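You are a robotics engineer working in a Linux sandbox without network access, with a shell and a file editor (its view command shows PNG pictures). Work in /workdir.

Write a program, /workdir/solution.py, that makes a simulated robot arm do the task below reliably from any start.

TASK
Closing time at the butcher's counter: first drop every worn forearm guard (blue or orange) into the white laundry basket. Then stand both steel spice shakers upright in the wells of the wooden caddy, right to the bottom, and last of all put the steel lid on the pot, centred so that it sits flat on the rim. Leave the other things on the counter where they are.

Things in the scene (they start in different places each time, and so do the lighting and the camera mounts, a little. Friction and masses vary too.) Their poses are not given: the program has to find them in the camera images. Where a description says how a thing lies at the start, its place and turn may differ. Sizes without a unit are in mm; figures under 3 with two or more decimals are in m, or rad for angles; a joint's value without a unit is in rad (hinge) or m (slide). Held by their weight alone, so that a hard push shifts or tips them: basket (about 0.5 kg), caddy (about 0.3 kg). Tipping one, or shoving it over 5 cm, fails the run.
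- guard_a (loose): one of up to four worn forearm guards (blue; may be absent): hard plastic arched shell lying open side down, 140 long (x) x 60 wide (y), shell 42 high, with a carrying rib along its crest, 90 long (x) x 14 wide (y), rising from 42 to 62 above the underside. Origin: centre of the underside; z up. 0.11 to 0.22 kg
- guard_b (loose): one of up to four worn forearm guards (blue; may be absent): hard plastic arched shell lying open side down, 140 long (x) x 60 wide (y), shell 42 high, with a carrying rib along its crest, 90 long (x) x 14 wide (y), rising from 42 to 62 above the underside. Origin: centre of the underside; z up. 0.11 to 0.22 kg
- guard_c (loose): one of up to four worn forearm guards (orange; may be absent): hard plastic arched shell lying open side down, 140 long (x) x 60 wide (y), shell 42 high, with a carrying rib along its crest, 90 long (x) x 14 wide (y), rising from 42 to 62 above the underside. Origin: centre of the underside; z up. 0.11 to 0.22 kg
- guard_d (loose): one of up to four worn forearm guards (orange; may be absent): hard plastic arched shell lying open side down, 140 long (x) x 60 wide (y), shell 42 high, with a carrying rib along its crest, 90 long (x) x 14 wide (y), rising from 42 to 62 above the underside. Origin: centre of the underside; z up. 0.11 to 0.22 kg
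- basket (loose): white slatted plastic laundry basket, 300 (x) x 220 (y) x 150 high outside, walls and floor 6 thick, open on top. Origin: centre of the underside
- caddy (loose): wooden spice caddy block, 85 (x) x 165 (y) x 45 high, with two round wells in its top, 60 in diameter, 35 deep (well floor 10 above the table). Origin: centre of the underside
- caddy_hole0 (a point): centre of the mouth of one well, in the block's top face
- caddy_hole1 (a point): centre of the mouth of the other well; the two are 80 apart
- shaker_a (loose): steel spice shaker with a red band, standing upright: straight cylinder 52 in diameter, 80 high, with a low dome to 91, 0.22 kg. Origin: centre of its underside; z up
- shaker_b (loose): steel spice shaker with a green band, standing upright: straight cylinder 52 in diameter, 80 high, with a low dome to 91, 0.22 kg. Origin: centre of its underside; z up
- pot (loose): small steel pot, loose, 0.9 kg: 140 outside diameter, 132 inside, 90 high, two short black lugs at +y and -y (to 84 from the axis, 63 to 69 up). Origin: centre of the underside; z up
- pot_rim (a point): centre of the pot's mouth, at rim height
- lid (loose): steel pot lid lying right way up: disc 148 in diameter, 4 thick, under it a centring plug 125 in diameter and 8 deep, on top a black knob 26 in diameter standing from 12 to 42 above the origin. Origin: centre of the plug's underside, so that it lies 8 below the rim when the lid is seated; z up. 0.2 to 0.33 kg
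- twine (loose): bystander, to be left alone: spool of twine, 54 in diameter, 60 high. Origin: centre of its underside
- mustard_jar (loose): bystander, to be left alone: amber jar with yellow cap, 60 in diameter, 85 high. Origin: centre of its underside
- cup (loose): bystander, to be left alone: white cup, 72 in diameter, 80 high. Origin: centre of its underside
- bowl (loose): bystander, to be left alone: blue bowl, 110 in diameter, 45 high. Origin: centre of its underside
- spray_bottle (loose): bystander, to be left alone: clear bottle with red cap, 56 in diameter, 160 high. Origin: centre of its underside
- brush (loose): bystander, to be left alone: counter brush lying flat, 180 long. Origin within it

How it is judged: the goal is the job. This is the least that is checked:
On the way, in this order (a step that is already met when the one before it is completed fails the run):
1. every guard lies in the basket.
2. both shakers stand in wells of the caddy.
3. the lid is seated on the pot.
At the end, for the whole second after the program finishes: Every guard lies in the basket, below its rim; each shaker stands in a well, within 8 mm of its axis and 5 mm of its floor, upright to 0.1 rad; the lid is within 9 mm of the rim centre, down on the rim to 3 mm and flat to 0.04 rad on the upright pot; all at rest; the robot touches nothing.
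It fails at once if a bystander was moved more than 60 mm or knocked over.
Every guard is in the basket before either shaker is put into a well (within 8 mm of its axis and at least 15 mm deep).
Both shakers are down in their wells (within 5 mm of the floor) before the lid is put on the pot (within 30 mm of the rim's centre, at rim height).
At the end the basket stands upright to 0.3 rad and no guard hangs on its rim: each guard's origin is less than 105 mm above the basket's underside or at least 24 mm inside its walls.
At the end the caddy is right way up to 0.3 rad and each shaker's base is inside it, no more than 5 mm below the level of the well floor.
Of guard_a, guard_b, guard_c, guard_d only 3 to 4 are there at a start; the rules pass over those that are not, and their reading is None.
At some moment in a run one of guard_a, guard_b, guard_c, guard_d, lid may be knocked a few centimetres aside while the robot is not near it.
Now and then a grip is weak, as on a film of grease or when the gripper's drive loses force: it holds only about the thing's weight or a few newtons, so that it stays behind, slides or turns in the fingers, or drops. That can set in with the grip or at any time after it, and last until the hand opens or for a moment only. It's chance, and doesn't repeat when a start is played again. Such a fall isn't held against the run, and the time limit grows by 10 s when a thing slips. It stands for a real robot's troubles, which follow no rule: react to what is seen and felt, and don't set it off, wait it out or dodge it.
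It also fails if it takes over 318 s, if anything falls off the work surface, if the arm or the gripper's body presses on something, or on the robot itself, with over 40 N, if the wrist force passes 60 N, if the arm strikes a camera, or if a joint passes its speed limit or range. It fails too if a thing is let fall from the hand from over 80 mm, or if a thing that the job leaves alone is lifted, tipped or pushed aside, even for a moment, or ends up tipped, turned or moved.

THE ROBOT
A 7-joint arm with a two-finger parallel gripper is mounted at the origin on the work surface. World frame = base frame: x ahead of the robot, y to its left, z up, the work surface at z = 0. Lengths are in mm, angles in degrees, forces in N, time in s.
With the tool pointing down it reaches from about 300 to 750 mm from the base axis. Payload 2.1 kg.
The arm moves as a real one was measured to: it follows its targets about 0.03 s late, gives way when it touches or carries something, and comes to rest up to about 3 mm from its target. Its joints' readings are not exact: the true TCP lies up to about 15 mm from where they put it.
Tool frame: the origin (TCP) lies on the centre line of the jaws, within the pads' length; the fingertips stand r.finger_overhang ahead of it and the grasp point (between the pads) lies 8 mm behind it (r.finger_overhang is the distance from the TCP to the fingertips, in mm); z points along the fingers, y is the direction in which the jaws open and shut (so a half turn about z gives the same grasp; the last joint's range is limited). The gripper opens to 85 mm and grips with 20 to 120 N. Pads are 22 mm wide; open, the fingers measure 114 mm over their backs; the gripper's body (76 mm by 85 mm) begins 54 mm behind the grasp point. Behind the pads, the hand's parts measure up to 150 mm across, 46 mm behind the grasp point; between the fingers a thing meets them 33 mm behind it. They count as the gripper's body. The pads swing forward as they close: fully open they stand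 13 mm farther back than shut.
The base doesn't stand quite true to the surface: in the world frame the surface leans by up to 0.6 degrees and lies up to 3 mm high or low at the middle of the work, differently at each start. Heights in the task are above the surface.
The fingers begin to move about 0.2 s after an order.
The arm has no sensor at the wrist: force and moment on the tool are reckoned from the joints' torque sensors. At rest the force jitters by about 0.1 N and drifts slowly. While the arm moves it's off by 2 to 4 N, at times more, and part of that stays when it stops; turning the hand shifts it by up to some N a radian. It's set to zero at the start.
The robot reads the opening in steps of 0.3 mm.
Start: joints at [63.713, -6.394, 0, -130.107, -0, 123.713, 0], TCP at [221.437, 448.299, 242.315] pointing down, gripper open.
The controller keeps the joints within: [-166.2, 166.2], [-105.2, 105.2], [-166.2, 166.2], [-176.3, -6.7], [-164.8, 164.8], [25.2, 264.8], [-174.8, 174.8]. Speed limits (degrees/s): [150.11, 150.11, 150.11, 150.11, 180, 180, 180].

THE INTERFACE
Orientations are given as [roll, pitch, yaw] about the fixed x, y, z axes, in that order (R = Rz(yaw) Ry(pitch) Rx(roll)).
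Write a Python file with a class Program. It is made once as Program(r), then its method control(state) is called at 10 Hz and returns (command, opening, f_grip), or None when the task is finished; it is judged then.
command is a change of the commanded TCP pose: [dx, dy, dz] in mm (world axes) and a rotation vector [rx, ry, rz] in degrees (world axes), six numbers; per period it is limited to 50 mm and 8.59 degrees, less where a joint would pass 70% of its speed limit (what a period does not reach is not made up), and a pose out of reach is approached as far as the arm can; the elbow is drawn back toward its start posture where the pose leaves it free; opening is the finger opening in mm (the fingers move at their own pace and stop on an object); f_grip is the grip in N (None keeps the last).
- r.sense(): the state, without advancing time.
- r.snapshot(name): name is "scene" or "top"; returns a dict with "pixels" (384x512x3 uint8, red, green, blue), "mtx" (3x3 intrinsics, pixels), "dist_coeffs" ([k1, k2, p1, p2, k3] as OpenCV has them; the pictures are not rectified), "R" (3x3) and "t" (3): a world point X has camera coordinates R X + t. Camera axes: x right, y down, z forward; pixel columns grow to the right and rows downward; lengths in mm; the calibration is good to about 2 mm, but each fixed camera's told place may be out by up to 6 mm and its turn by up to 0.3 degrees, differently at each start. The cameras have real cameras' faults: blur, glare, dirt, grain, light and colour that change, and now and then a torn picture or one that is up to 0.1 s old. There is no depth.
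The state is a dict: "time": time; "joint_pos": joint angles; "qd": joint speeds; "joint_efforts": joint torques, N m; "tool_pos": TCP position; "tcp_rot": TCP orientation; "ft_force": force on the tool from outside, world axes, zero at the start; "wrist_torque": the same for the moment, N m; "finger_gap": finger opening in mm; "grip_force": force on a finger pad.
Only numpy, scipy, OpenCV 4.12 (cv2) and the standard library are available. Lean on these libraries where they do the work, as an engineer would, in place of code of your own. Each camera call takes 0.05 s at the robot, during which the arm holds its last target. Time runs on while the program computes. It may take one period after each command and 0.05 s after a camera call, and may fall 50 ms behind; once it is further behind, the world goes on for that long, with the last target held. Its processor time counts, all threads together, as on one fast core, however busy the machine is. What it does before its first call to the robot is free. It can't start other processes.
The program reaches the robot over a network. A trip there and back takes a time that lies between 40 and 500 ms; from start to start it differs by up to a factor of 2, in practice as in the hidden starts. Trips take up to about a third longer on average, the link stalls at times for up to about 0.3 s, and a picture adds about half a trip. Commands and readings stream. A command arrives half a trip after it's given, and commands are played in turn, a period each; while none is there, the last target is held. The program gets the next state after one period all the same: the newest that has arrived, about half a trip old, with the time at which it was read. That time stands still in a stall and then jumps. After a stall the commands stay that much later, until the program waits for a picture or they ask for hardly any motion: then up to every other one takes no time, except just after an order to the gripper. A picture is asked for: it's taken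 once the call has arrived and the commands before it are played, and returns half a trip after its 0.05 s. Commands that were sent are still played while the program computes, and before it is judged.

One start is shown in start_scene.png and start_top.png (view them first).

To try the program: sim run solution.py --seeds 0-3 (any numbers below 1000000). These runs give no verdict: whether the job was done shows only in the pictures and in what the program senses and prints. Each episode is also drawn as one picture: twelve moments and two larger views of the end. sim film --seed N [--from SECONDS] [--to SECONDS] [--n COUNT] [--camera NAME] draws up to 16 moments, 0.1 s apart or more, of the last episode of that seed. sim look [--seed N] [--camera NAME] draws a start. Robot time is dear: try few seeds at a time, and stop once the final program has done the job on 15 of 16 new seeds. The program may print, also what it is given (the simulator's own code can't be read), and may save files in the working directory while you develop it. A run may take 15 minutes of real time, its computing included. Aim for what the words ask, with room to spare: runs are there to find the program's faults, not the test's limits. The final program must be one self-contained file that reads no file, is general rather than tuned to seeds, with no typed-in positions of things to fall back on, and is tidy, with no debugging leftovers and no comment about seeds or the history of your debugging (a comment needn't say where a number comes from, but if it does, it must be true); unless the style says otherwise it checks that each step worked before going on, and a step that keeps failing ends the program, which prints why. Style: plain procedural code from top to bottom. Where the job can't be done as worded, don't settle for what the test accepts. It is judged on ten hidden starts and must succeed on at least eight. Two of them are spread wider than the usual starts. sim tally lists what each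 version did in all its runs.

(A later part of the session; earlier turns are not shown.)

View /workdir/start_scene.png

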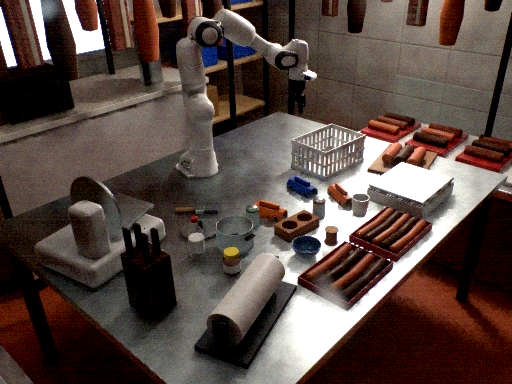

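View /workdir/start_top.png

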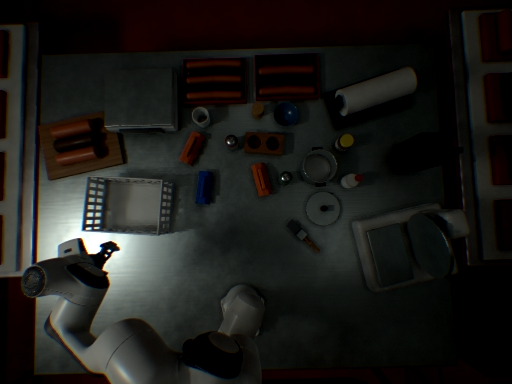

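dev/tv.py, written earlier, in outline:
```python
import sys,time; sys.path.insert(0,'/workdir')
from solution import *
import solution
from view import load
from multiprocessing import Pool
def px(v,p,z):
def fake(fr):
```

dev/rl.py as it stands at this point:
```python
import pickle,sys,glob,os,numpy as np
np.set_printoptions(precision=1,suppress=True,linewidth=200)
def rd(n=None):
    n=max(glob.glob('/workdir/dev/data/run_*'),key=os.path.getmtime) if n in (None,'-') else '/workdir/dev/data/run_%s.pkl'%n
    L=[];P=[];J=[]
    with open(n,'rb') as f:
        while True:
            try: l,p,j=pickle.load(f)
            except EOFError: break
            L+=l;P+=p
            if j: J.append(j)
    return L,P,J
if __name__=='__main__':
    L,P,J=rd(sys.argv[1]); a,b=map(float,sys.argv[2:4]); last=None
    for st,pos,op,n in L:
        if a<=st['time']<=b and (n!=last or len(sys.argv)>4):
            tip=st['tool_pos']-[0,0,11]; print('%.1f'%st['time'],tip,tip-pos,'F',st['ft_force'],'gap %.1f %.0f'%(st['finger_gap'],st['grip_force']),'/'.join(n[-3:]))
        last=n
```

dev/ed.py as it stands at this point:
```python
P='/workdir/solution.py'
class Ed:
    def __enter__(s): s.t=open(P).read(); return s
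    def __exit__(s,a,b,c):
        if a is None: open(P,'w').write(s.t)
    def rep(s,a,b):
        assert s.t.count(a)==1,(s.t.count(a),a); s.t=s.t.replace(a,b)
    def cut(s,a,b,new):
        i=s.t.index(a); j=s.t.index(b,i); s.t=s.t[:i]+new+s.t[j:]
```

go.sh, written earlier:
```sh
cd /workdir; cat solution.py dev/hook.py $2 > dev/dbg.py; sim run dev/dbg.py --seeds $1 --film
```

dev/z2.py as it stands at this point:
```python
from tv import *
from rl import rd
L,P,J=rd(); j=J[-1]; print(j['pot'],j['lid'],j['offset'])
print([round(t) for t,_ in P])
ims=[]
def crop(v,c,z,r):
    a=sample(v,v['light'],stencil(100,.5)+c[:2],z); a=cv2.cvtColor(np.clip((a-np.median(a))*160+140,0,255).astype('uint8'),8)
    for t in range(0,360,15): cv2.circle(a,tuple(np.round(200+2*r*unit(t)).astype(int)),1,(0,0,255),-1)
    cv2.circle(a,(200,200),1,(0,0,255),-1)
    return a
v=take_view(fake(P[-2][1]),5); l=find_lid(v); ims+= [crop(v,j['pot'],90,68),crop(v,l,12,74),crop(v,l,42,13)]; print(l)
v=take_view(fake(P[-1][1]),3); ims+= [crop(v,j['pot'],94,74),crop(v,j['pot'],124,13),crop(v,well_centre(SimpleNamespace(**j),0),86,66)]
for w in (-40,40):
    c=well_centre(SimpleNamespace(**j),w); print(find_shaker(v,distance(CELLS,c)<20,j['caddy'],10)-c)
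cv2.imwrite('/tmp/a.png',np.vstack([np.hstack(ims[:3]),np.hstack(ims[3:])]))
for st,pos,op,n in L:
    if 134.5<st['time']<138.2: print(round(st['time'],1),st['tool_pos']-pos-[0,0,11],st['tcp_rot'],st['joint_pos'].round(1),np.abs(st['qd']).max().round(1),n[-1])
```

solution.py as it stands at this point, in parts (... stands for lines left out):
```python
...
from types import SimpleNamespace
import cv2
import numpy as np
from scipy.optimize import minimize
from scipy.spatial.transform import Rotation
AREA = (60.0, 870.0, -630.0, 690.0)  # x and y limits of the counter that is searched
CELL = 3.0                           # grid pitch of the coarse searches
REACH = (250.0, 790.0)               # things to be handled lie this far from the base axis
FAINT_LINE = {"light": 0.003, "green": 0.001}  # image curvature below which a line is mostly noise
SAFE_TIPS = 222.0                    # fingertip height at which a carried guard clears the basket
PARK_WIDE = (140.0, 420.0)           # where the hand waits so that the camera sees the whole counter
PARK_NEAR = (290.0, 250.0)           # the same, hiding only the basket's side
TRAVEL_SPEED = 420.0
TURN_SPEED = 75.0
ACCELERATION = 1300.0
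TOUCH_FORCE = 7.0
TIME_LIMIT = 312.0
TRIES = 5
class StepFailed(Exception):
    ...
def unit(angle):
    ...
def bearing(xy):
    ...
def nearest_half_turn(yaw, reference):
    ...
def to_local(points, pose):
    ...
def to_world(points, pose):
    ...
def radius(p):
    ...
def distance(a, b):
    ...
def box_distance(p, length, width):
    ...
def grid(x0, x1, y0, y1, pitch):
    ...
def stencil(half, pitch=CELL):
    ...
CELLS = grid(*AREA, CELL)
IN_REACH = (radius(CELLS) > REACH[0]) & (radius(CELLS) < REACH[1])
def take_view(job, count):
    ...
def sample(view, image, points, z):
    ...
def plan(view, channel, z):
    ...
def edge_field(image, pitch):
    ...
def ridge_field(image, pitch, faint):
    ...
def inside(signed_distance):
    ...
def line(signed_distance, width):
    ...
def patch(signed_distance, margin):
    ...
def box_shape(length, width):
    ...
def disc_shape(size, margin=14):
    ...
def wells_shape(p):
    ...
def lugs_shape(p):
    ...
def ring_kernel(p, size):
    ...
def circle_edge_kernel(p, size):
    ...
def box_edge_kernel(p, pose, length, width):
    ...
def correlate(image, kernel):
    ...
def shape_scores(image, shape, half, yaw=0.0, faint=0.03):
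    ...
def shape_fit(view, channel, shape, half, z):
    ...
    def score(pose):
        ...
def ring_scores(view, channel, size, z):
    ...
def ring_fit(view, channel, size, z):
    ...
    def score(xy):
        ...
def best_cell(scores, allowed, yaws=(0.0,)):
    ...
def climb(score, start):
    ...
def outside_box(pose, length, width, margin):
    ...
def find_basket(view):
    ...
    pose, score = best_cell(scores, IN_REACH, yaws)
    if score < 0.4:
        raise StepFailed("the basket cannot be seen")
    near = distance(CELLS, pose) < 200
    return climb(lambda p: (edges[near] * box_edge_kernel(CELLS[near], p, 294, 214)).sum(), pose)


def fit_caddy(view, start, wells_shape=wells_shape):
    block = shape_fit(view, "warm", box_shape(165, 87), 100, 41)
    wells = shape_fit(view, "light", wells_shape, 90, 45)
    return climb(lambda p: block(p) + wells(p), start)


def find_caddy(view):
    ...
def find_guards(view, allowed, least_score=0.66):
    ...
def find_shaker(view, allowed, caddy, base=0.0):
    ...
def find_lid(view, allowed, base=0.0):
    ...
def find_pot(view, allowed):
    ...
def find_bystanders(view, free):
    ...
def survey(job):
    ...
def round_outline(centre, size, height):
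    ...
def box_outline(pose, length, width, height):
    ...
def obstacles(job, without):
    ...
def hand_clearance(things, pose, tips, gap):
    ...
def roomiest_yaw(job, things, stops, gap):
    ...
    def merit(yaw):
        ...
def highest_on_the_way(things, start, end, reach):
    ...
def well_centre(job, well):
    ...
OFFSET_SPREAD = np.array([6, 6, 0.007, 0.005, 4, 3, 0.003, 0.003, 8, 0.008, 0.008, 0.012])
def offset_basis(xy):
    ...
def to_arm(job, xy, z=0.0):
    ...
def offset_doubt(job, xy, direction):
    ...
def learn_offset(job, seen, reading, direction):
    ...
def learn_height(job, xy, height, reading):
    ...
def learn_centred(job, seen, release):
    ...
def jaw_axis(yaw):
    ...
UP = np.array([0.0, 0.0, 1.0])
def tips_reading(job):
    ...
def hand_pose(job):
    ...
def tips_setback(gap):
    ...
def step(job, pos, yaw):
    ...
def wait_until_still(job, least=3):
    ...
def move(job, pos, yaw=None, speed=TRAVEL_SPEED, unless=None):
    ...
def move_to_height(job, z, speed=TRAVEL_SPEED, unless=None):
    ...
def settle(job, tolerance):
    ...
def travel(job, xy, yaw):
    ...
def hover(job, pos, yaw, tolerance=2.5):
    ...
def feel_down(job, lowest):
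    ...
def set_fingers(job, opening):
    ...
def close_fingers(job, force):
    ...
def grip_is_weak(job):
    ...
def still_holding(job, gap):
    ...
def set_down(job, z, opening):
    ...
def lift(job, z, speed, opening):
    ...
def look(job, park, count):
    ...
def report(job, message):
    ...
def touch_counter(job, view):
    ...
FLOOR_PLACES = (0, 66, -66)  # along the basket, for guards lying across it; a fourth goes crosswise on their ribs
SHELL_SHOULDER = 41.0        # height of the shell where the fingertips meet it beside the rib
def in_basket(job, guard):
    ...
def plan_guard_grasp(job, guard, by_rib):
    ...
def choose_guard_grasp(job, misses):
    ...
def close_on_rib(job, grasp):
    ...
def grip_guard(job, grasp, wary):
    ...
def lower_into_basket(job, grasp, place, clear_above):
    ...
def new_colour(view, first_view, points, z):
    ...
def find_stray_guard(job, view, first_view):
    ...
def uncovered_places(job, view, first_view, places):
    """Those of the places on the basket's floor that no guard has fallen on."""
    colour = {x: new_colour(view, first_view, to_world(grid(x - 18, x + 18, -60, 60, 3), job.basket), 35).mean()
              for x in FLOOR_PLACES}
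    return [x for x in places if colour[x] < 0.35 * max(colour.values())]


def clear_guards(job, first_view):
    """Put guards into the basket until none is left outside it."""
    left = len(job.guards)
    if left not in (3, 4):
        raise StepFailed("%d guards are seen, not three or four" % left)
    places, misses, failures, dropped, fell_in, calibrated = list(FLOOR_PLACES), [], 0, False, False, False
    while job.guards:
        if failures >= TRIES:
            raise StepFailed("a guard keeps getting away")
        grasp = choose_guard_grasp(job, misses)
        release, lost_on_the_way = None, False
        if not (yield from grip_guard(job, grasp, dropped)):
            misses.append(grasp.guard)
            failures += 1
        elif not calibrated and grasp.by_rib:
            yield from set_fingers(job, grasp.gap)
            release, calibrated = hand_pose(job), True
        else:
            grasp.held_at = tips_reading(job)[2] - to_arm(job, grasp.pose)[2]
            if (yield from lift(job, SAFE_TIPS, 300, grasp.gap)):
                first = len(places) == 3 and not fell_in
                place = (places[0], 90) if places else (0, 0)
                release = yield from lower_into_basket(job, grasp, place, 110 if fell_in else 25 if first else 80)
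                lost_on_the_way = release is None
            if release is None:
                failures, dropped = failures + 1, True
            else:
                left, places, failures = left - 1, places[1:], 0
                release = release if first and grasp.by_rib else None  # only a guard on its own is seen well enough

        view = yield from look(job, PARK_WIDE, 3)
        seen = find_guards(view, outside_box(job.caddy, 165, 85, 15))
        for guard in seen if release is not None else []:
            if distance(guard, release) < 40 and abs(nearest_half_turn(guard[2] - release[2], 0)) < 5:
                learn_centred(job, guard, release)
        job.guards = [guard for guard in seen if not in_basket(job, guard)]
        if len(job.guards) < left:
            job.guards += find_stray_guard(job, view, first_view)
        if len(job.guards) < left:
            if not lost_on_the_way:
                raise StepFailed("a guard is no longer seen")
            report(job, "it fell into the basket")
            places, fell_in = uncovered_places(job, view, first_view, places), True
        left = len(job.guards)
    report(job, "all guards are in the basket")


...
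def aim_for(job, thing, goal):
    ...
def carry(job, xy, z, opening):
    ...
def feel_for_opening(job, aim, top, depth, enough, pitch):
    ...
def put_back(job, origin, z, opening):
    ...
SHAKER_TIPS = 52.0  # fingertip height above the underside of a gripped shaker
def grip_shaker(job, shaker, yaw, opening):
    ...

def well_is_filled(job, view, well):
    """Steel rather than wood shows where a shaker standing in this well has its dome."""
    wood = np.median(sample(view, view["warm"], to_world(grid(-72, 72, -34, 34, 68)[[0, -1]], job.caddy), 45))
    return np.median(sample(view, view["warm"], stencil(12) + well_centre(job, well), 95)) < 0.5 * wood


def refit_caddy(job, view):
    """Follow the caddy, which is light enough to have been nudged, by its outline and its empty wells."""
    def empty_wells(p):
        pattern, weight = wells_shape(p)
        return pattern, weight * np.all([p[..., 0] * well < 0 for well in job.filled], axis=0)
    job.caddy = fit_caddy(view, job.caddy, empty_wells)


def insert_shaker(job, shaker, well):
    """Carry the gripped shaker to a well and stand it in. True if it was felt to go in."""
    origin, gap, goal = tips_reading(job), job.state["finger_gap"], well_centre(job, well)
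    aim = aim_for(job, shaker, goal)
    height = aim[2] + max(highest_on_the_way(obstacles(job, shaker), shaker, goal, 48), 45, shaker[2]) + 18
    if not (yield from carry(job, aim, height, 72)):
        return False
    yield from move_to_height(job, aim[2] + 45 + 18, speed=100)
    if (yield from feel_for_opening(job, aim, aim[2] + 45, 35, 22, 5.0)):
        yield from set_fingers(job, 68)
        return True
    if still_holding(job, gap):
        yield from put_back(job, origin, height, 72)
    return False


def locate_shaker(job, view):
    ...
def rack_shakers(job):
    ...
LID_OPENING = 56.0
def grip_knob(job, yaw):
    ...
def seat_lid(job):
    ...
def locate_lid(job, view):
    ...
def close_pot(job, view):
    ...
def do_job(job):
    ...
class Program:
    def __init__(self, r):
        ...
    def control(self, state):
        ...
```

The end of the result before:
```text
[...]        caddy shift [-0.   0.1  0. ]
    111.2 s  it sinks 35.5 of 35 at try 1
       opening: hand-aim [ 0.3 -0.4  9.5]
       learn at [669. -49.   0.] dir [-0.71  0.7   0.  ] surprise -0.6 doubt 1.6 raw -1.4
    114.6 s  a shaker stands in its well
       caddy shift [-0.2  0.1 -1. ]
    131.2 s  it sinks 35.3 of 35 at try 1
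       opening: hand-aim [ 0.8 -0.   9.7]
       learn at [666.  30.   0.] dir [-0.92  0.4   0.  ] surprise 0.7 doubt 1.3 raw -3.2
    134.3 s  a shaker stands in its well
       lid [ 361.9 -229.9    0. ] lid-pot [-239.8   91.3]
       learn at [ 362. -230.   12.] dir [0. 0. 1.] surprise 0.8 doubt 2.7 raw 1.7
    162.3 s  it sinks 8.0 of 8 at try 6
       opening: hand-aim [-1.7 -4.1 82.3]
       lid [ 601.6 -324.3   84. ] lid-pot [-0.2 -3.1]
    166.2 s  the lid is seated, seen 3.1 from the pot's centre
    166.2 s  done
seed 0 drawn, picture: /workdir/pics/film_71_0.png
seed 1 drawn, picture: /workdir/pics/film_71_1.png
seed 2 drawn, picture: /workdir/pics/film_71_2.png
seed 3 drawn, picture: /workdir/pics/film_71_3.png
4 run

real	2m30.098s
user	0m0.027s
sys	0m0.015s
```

```bash
cd /workdir/dev; cat > ends.py <<'E'
import sys,cv2,numpy as np,glob,re
fs=sys.argv[1:]; ims=[]
for f in fs:
    a=cv2.imread(f); b=a[-450:]
    t=cv2.resize(b[90:290,70:440],None,fx=1.5,fy=1.5,interpolation=cv2.INTER_CUBIC); s=cv2.resize(b[130:305,790:1060],None,fx=300/175,fy=300/175,interpolation=cv2.INTER_CUBIC)
    im=np.hstack([t,s]); im=(255*(im/255.)**.8).astype('uint8'); cv2.putText(im,f.split('_')[-1][:-4],(5,25),0,.9,(0,255,255),2); ims.append(im)
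if len(ims)%2: ims.append(ims[0]*0)
cv2.imwrite('/tmp/e.png',np.vstack([np.hstack(ims[j:j+2]) for j in range(0,len(ims),2)]))
E
python3 ends.py ../pics/film_71_*.png
cat > z2.py <<'E'
from tv import *
from rl import rd
ims=[]
def crop(v,c,z,r):
    a=sample(v,v['light'],stencil(100,.5)+c[:2],z); a=cv2.cvtColor(np.clip((a-np.median(a))*200+140,0,255).astype('uint8'),8)
    for t in range(0,360,15): cv2.circle(a,tuple(np.round(200+2*r*unit(t)).astype(int)),1,(0,0,255),-1)
    return a
for n in sys.argv[1:]:
    L,P,J=rd(n); j=J[-1]
    v0=take_view(fake(P[-2][1]),4); v=take_view(fake(P[-1][1]),4); ims.append(np.vstack([crop(v0,j['pot'],90,68),crop(v,j['pot'],94,74)]))
cv2.imwrite('/tmp/a.png',np.hstack(ims))
E
python3 z2.py 22664926 22664884 22665119 22664765
```

View /tmp/e.png

View /tmp/a.png

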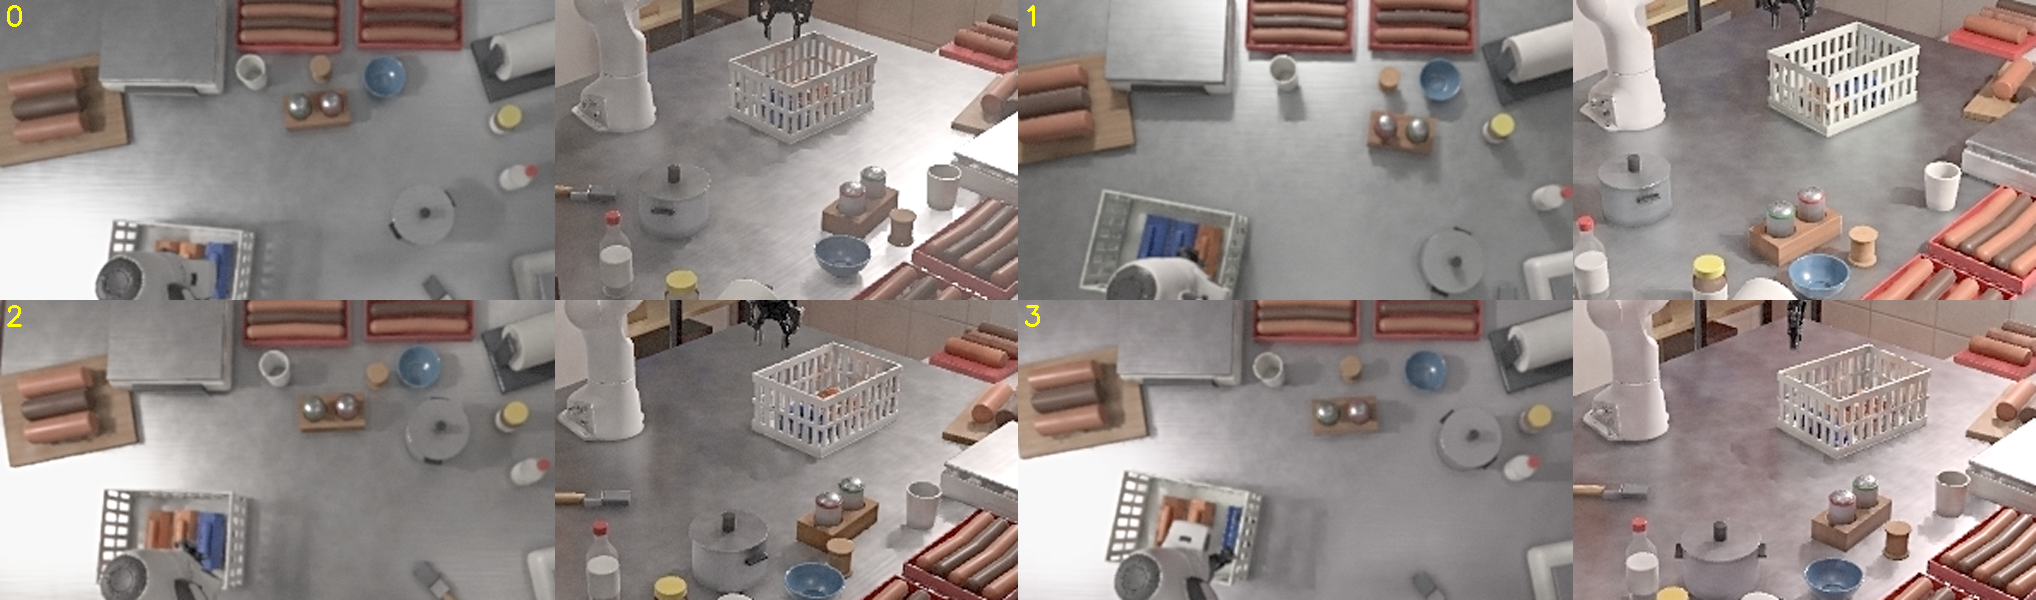

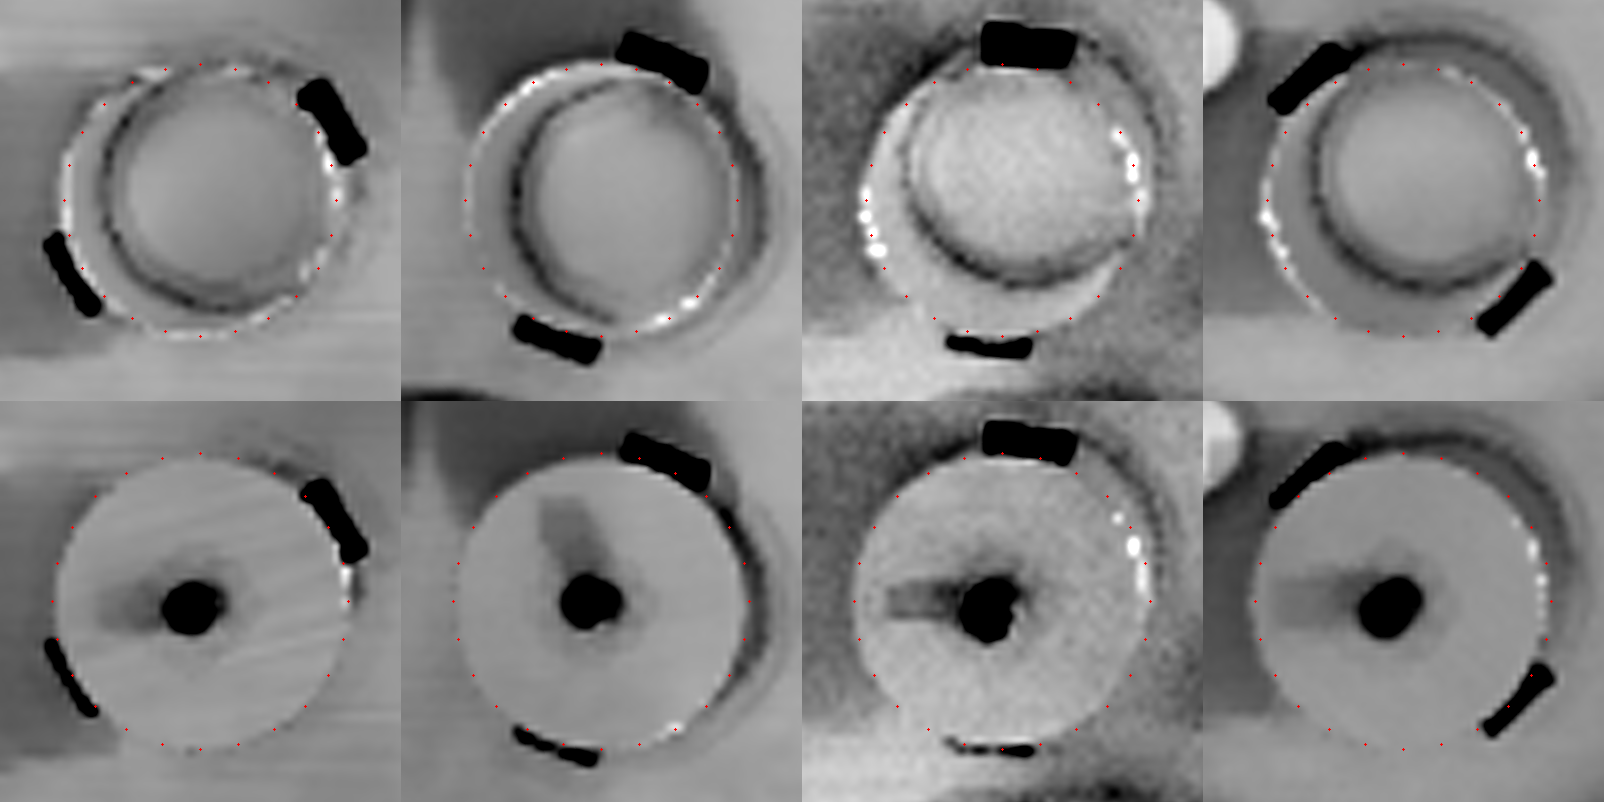

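```bash
cd /workdir/dev; python3 - <<'E'
from ed import Ed
with Ed() as e:
    e.cut("def refit_caddy","def insert_shaker",'''def refit_caddy(job, view):
    """Follow the caddy, which is light enough to have been nudged; with one well filled, by its empty half."""
    if not job.filled:
        job.caddy = fit_caddy(view, job.caddy)
        return

    def empty_half(shape):
        return lambda p: (shape(p)[0], shape(p)[1] * (p[..., 0] * job.filled[0] < 0))
    block = shape_fit(view, "warm", empty_half(box_shape(165, 87)), 100, 41)
    well = shape_fit(view, "light", empty_half(wells_shape), 90, 45)
    yaw = job.caddy[2]
    job.caddy = np.append(climb(lambda p: block([*p, yaw]) + well([*p, yaw]), job.caddy[:2]), yaw)


''')
    e.rep("def fit_caddy(view, start, wells_shape=wells_shape):","def fit_caddy(view, start):")
    e.rep('''                learn_centred(job, guard, release)
''','''                learn_centred(job, guard, release)
                if in_basket(job, guard):
                    middle = to_local(guard, job.basket)[0]
                    places = [np.clip(middle + x, -72, 72) for x in places]
''')
    e.rep("            for x in FLOOR_PLACES}","            for x in [*places, *FLOOR_PLACES]}")
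E
cd ..; time bash dev/go.sh 100-107 | grep -v 'learn at'
```

```text
seed 100: ran (326.02 s, 6.05 s of it while the program computed)
  peaks (forces smoothed over 0.04 s; joint_speed as a share of its limit): {'wrist_N': 20.3, 'joint_speed': 0.53}
  printed:
    /workdir/dev/data/run_22853159.pkl
     10.5 s  the counter is felt at 3.9
     37.6 s  a guard is set down 1 above the basket's floor
     56.9 s  a guard is set down 6 above the basket's floor
     74.6 s  a guard is set down 1 above the basket's floor
     77.1 s  all guards are in the basket
     93.9 s  it sinks 37.4 of 35 at try 1
       opening: hand-aim [ 1.2 -1.1  7.6]
     97.4 s  a shaker stands in its well
       caddy shift [0. 0. 0.]
       caddy shift [-0.1  0.1  0. ]
    122.8 s  it sinks 35.2 of 35 at try 1
       opening: hand-aim [0.8 0.5 9.8]
    126.0 s  a shaker stands in its well
       lid [ 628.8 -369.6    0. ] lid-pot [ 227.7 -202.9]
    147.4 s  it sinks 7.9 of 8 at try 2
       opening: hand-aim [ 4.7 -0.1 82. ]
       lid [ 408.5 -167.    84. ] lid-pot [ 7.4 -0.3]
    166.6 s  it sinks 7.9 of 8 at try 2
       opening: hand-aim [ 5.6 -0.5 83.9]
       lid [ 410.4 -167.4   84. ] lid-pot [ 9.3 -0.7]
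    186.8 s  it sinks 7.5 of 8 at try 2
       opening: hand-aim [ 4.7 -0.1 84.2]
       lid [ 410.  -166.5   84. ] lid-pot [8.9 0.2]
    228.9 s  it sinks 7.9 of 8 at try 11
       opening: hand-aim [ 7.3 -3.7 84. ]
       lid [ 410.5 -168.1   84. ] lid-pot [ 9.3 -1.5]
    274.0 s  it sinks 7.9 of 8 at try 14
       opening: hand-aim [ 9.7 -0.6 84. ]
       lid [ 413.6 -167.    84. ] lid-pot [12.5 -0.3]
    320.4 s  it sinks 7.8 of 8 at try 14
       opening: hand-aim [10.4 -0.7 84. ]
       lid [ 414.6 -167.    84. ] lid-pot [13.5 -0.3]
    323.5 s  stopped: the lid cannot be seated
seed 101: ran (162.34 s, 5.53 s of it while the program computed)
  peaks (forces smoothed over 0.04 s; joint_speed as a share of its limit): {'wrist_N': 27.66, 'joint_speed': 0.61}
  printed:
    /workdir/dev/data/run_22853271.pkl
     10.9 s  the counter is felt at 0.8
     37.4 s  a guard is set down -0 above the basket's floor
     57.9 s  a guard is set down -3 above the basket's floor
     79.8 s  a guard is set down -5 above the basket's floor
     82.3 s  all guards are in the basket
       caddy shift [0. 0. 0.]
    106.9 s  it sinks 35.0 of 35 at try 1
       opening: hand-aim [ 0.4  0.4 10. ]
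    111.1 s  a shaker stands in its well
       caddy shift [-0.1  0.1  0. ]
    127.2 s  it sinks 34.7 of 35 at try 1
       opening: hand-aim [ 0.9 -0.1 10.3]
    131.2 s  a shaker stands in its well
       lid [ 587.5 -335.2    0. ] lid-pot [181.9 -23. ]
    156.4 s  it sinks 7.4 of 8 at try 5
       opening: hand-aim [ 2.9 -4.4 81.8]
       lid [ 407.1 -316.5   84. ] lid-pot [ 1.5 -4.2]
    160.1 s  the lid is seated, seen 4.5 from the pot's centre
    160.1 s  done
seed 102: ran (189.58 s, 6.38 s of it while the program computed)
  peaks (forces smoothed over 0.04 s; joint_speed as a share of its limit): {'wrist_N': 20.88, 'joint_speed': 0.51}
  printed:
    /workdir/dev/data/run_22853022.pkl
     11.4 s  the counter is felt at 3.7
     36.7 s  a guard is set down 6 above the basket's floor
     56.7 s  a guard is set down 0 above the basket's floor
     76.3 s  a guard is set down 0 above the basket's floor
     95.2 s  a guard is set down 62 above the basket's floor
     97.6 s  all guards are in the basket
       caddy shift [0.1 0.  0.1]
    128.1 s  it sinks 35.3 of 35 at try 1
       opening: hand-aim [ 0.2 -0.3  9.7]
    131.4 s  a shaker stands in its well
       caddy shift [0.2 0.1 0. ]
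       caddy shift [0. 0. 0.]
    161.2 s  it sinks 35.3 of 35 at try 1
       opening: hand-aim [ 0.6 -0.5  9.7]
    164.7 s  a shaker stands in its well
       lid [ 472.9 -379.5    0. ] lid-pot [-201.3 -116.1]
    182.3 s  it sinks 8.3 of 8 at try 1
       opening: hand-aim [ 1.  -0.5 81.4]
       lid [ 674.9 -265.8   84. ] lid-pot [ 0.7 -2.5]
    187.1 s  the lid is seated, seen 2.6 from the pot's centre
    187.1 s  done
seed 103: ran (154.86 s, 5.65 s of it while the program computed)
  peaks (forces smoothed over 0.04 s; joint_speed as a share of its limit): {'wrist_N': 21.95, 'joint_speed': 0.57}
  printed:
    /workdir/dev/data/run_22853146.pkl
     11.7 s  the counter is felt at 3.1
     38.1 s  a guard is set down 2 above the basket's floor
     58.5 s  a guard is set down 3 above the basket's floor
     82.1 s  a guard is set down -1 above the basket's floor
     84.6 s  all guards are in the basket
       caddy shift [0. 0. 0.]
    110.0 s  it sinks 35.2 of 35 at try 1
       opening: hand-aim [ 0.2 -0.   9.8]
    114.5 s  a shaker stands in its well
       caddy shift [0. 0. 0.]
    127.8 s  it sinks 34.7 of 35 at try 1
       opening: hand-aim [ 0.3  0.2 10.3]
    131.9 s  a shaker stands in its well
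       lid [ 426.8 -346.5    0. ] lid-pot [-194.6  -78.7]
    148.5 s  it sinks 7.8 of 8 at try 1
       opening: hand-aim [ 0.5 -0.4 81.9]
       lid [ 624.4 -268.5   84. ] lid-pot [ 2.9 -0.8]
    152.4 s  the lid is seated, seen 3.0 from the pot's centre
    152.4 s  done
seed 104: ran (190.31 s, 6.47 s of it while the program computed)
  peaks (forces smoothed over 0.04 s; joint_speed as a share of its limit): {'wrist_N': 21.83, 'joint_speed': 0.61}
  printed:
    /workdir/dev/data/run_22957728.pkl
     10.1 s  the counter is felt at 5.7
     35.6 s  a guard is set down 5 above the basket's floor
     54.5 s  a guard is set down 55 above the basket's floor
     74.2 s  a guard is set down 1 above the basket's floor
     94.0 s  a guard is set down 64 above the basket's floor
     96.4 s  all guards are in the basket
       caddy shift [ 0.3  0.2 -0.1]
    122.2 s  it sinks 35.6 of 35 at try 1
       opening: hand-aim [0.3 0.1 9.4]
    125.7 s  a shaker stands in its well
       caddy shift [-0.2  0.7  0. ]
       caddy shift [0. 0. 0.]
    155.6 s  it sinks 35.9 of 35 at try 2
       opening: hand-aim [5.2 0.  9.1]
    159.3 s  a shaker stands in its well
       lid [ 534.3 -374.9    0. ] lid-pot [219.1 -56.9]
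    184.1 s  it sinks 7.9 of 8 at try 3
       opening: hand-aim [-3.6 -1.4 82.6]
       lid [ 314.2 -318.8   84. ] lid-pot [-1.  -0.8]
    187.8 s  the lid is seated, seen 1.2 from the pot's centre
    187.8 s  done
seed 105: ran (181.86 s, 6.44 s of it while the program computed)
  peaks (forces smoothed over 0.04 s; joint_speed as a share of its limit): {'wrist_N': 24.7, 'joint_speed': 0.56}
  printed:
    /workdir/dev/data/run_22964602.pkl
     10.6 s  the counter is felt at 7.0
     36.2 s  a guard is set down -1 above the basket's floor
     57.1 s  a guard is set down 7 above the basket's floor
     79.4 s  a guard is set down -0 above the basket's floor
     96.6 s  a guard is set down 62 above the basket's floor
     99.4 s  all guards are in the basket
       caddy shift [ 0.  -0.   0.1]
    125.6 s  it sinks 35.1 of 35 at try 1
       opening: hand-aim [-0.2  0.4  9.9]
    128.8 s  a shaker stands in its well
       caddy shift [0.2 1.  0. ]
       caddy shift [ 0.  -0.1  0. ]
    155.4 s  it sinks 35.5 of 35 at try 1
       opening: hand-aim [ 0.5 -0.4  9.5]
    158.7 s  a shaker stands in its well
       lid [ 614.  -265.9    0. ] lid-pot [177.4  11. ]
    175.8 s  it sinks 7.5 of 8 at try 1
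       opening: hand-aim [ 0.4  0.1 82.6]
       lid [ 436.1 -277.1   84. ] lid-pot [-0.6 -0.3]
    179.4 s  the lid is seated, seen 0.6 from the pot's centre
    179.4 s  done
seed 106: ran (212.68 s, 7.65 s of it while the program computed)
  peaks (forces smoothed over 0.04 s; joint_speed as a share of its limit): {'wrist_N': 20.07, 'joint_speed': 0.51}
  printed:
    /workdir/dev/data/run_22984350.pkl
      9.7 s  the counter is felt at 5.5
     26.9 s  the grip is giving way: setting it down
     40.3 s  the grip is giving way: setting it down
     59.1 s  a guard is set down 1 above the basket's floor
     81.4 s  a guard is set down -1 above the basket's floor
    103.0 s  a guard is set down -0 above the basket's floor
    123.0 s  a guard is set down 61 above the basket's floor
    125.5 s  all guards are in the basket
       caddy shift [ 0.  -0.  -0.1]
    152.7 s  it sinks 35.0 of 35 at try 1
       opening: hand-aim [ 0.1  0.6 10. ]
    157.1 s  a shaker stands in its well
       caddy shift [0.  0.6 0. ]
       caddy shift [0. 0. 0.]
    181.8 s  it sinks 34.8 of 35 at try 1
       opening: hand-aim [ 0.4  0.5 10.2]
    186.0 s  a shaker stands in its well
       lid [ 362.4 -321.2    0. ] lid-pot [-199.5  -67.8]
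    206.8 s  it sinks 7.4 of 8 at try 3
       opening: hand-aim [-4.2 -0.3 82.1]
       lid [ 559.8 -254.2   84. ] lid-pot [-2.1 -0.8]
    210.5 s  the lid is seated, seen 2.3 from the pot's centre
    210.5 s  done
seed 107: ran (138.29 s, 5.65 s of it while the program computed)
  peaks (forces smoothed over 0.04 s; joint_speed as a share of its limit): {'wrist_N': 16.05, 'joint_speed': 0.49}
  printed:
    /workdir/dev/data/run_23086521.pkl
     10.4 s  the counter is felt at 5.4
     36.3 s  a guard is set down -1 above the basket's floor
     55.0 s  a guard is set down 2 above the basket's floor
     74.3 s  a guard is set down -0 above the basket's floor
     76.8 s  all guards are in the basket
     90.4 s  it sinks 34.2 of 35 at try 1
       opening: hand-aim [-0.1  0.2 10.8]
     94.6 s  a shaker stands in its well
       caddy shift [-0.  -0.4  0. ]
    108.7 s  it sinks 33.9 of 35 at try 1
       opening: hand-aim [-0.   0.6 11.1]
    112.7 s  a shaker stands in its well
       lid [ 667.6 -204.6    0. ] lid-pot [157.  154.8]
    131.9 s  it sinks 7.8 of 8 at try 2
       opening: hand-aim [ 4.4 -0.3 87.5]
       lid [ 515.7 -358.9   84. ] lid-pot [5.1 0.5]
    135.9 s  the lid is seated, seen 5.1 from the pot's centre
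    135.9 s  done
seed 100 drawn, picture: /workdir/pics/film_79_100.png
seed 101 drawn, picture: /workdir/pics/film_79_101.png
seed 102 drawn, picture: /workdir/pics/film_79_102.png
seed 103 drawn, picture: /workdir/pics/film_79_103.png
seed 104 drawn, picture: /workdir/pics/film_79_104.png
seed 105 drawn, picture: /workdir/pics/film_79_105.png
seed 106 drawn, picture: /workdir/pics/film_79_106.png
seed 107 drawn, picture: /workdir/pics/film_79_107.png
8 run

real	5m44.333s
user	0m0.031s
sys	0m0.011s
```

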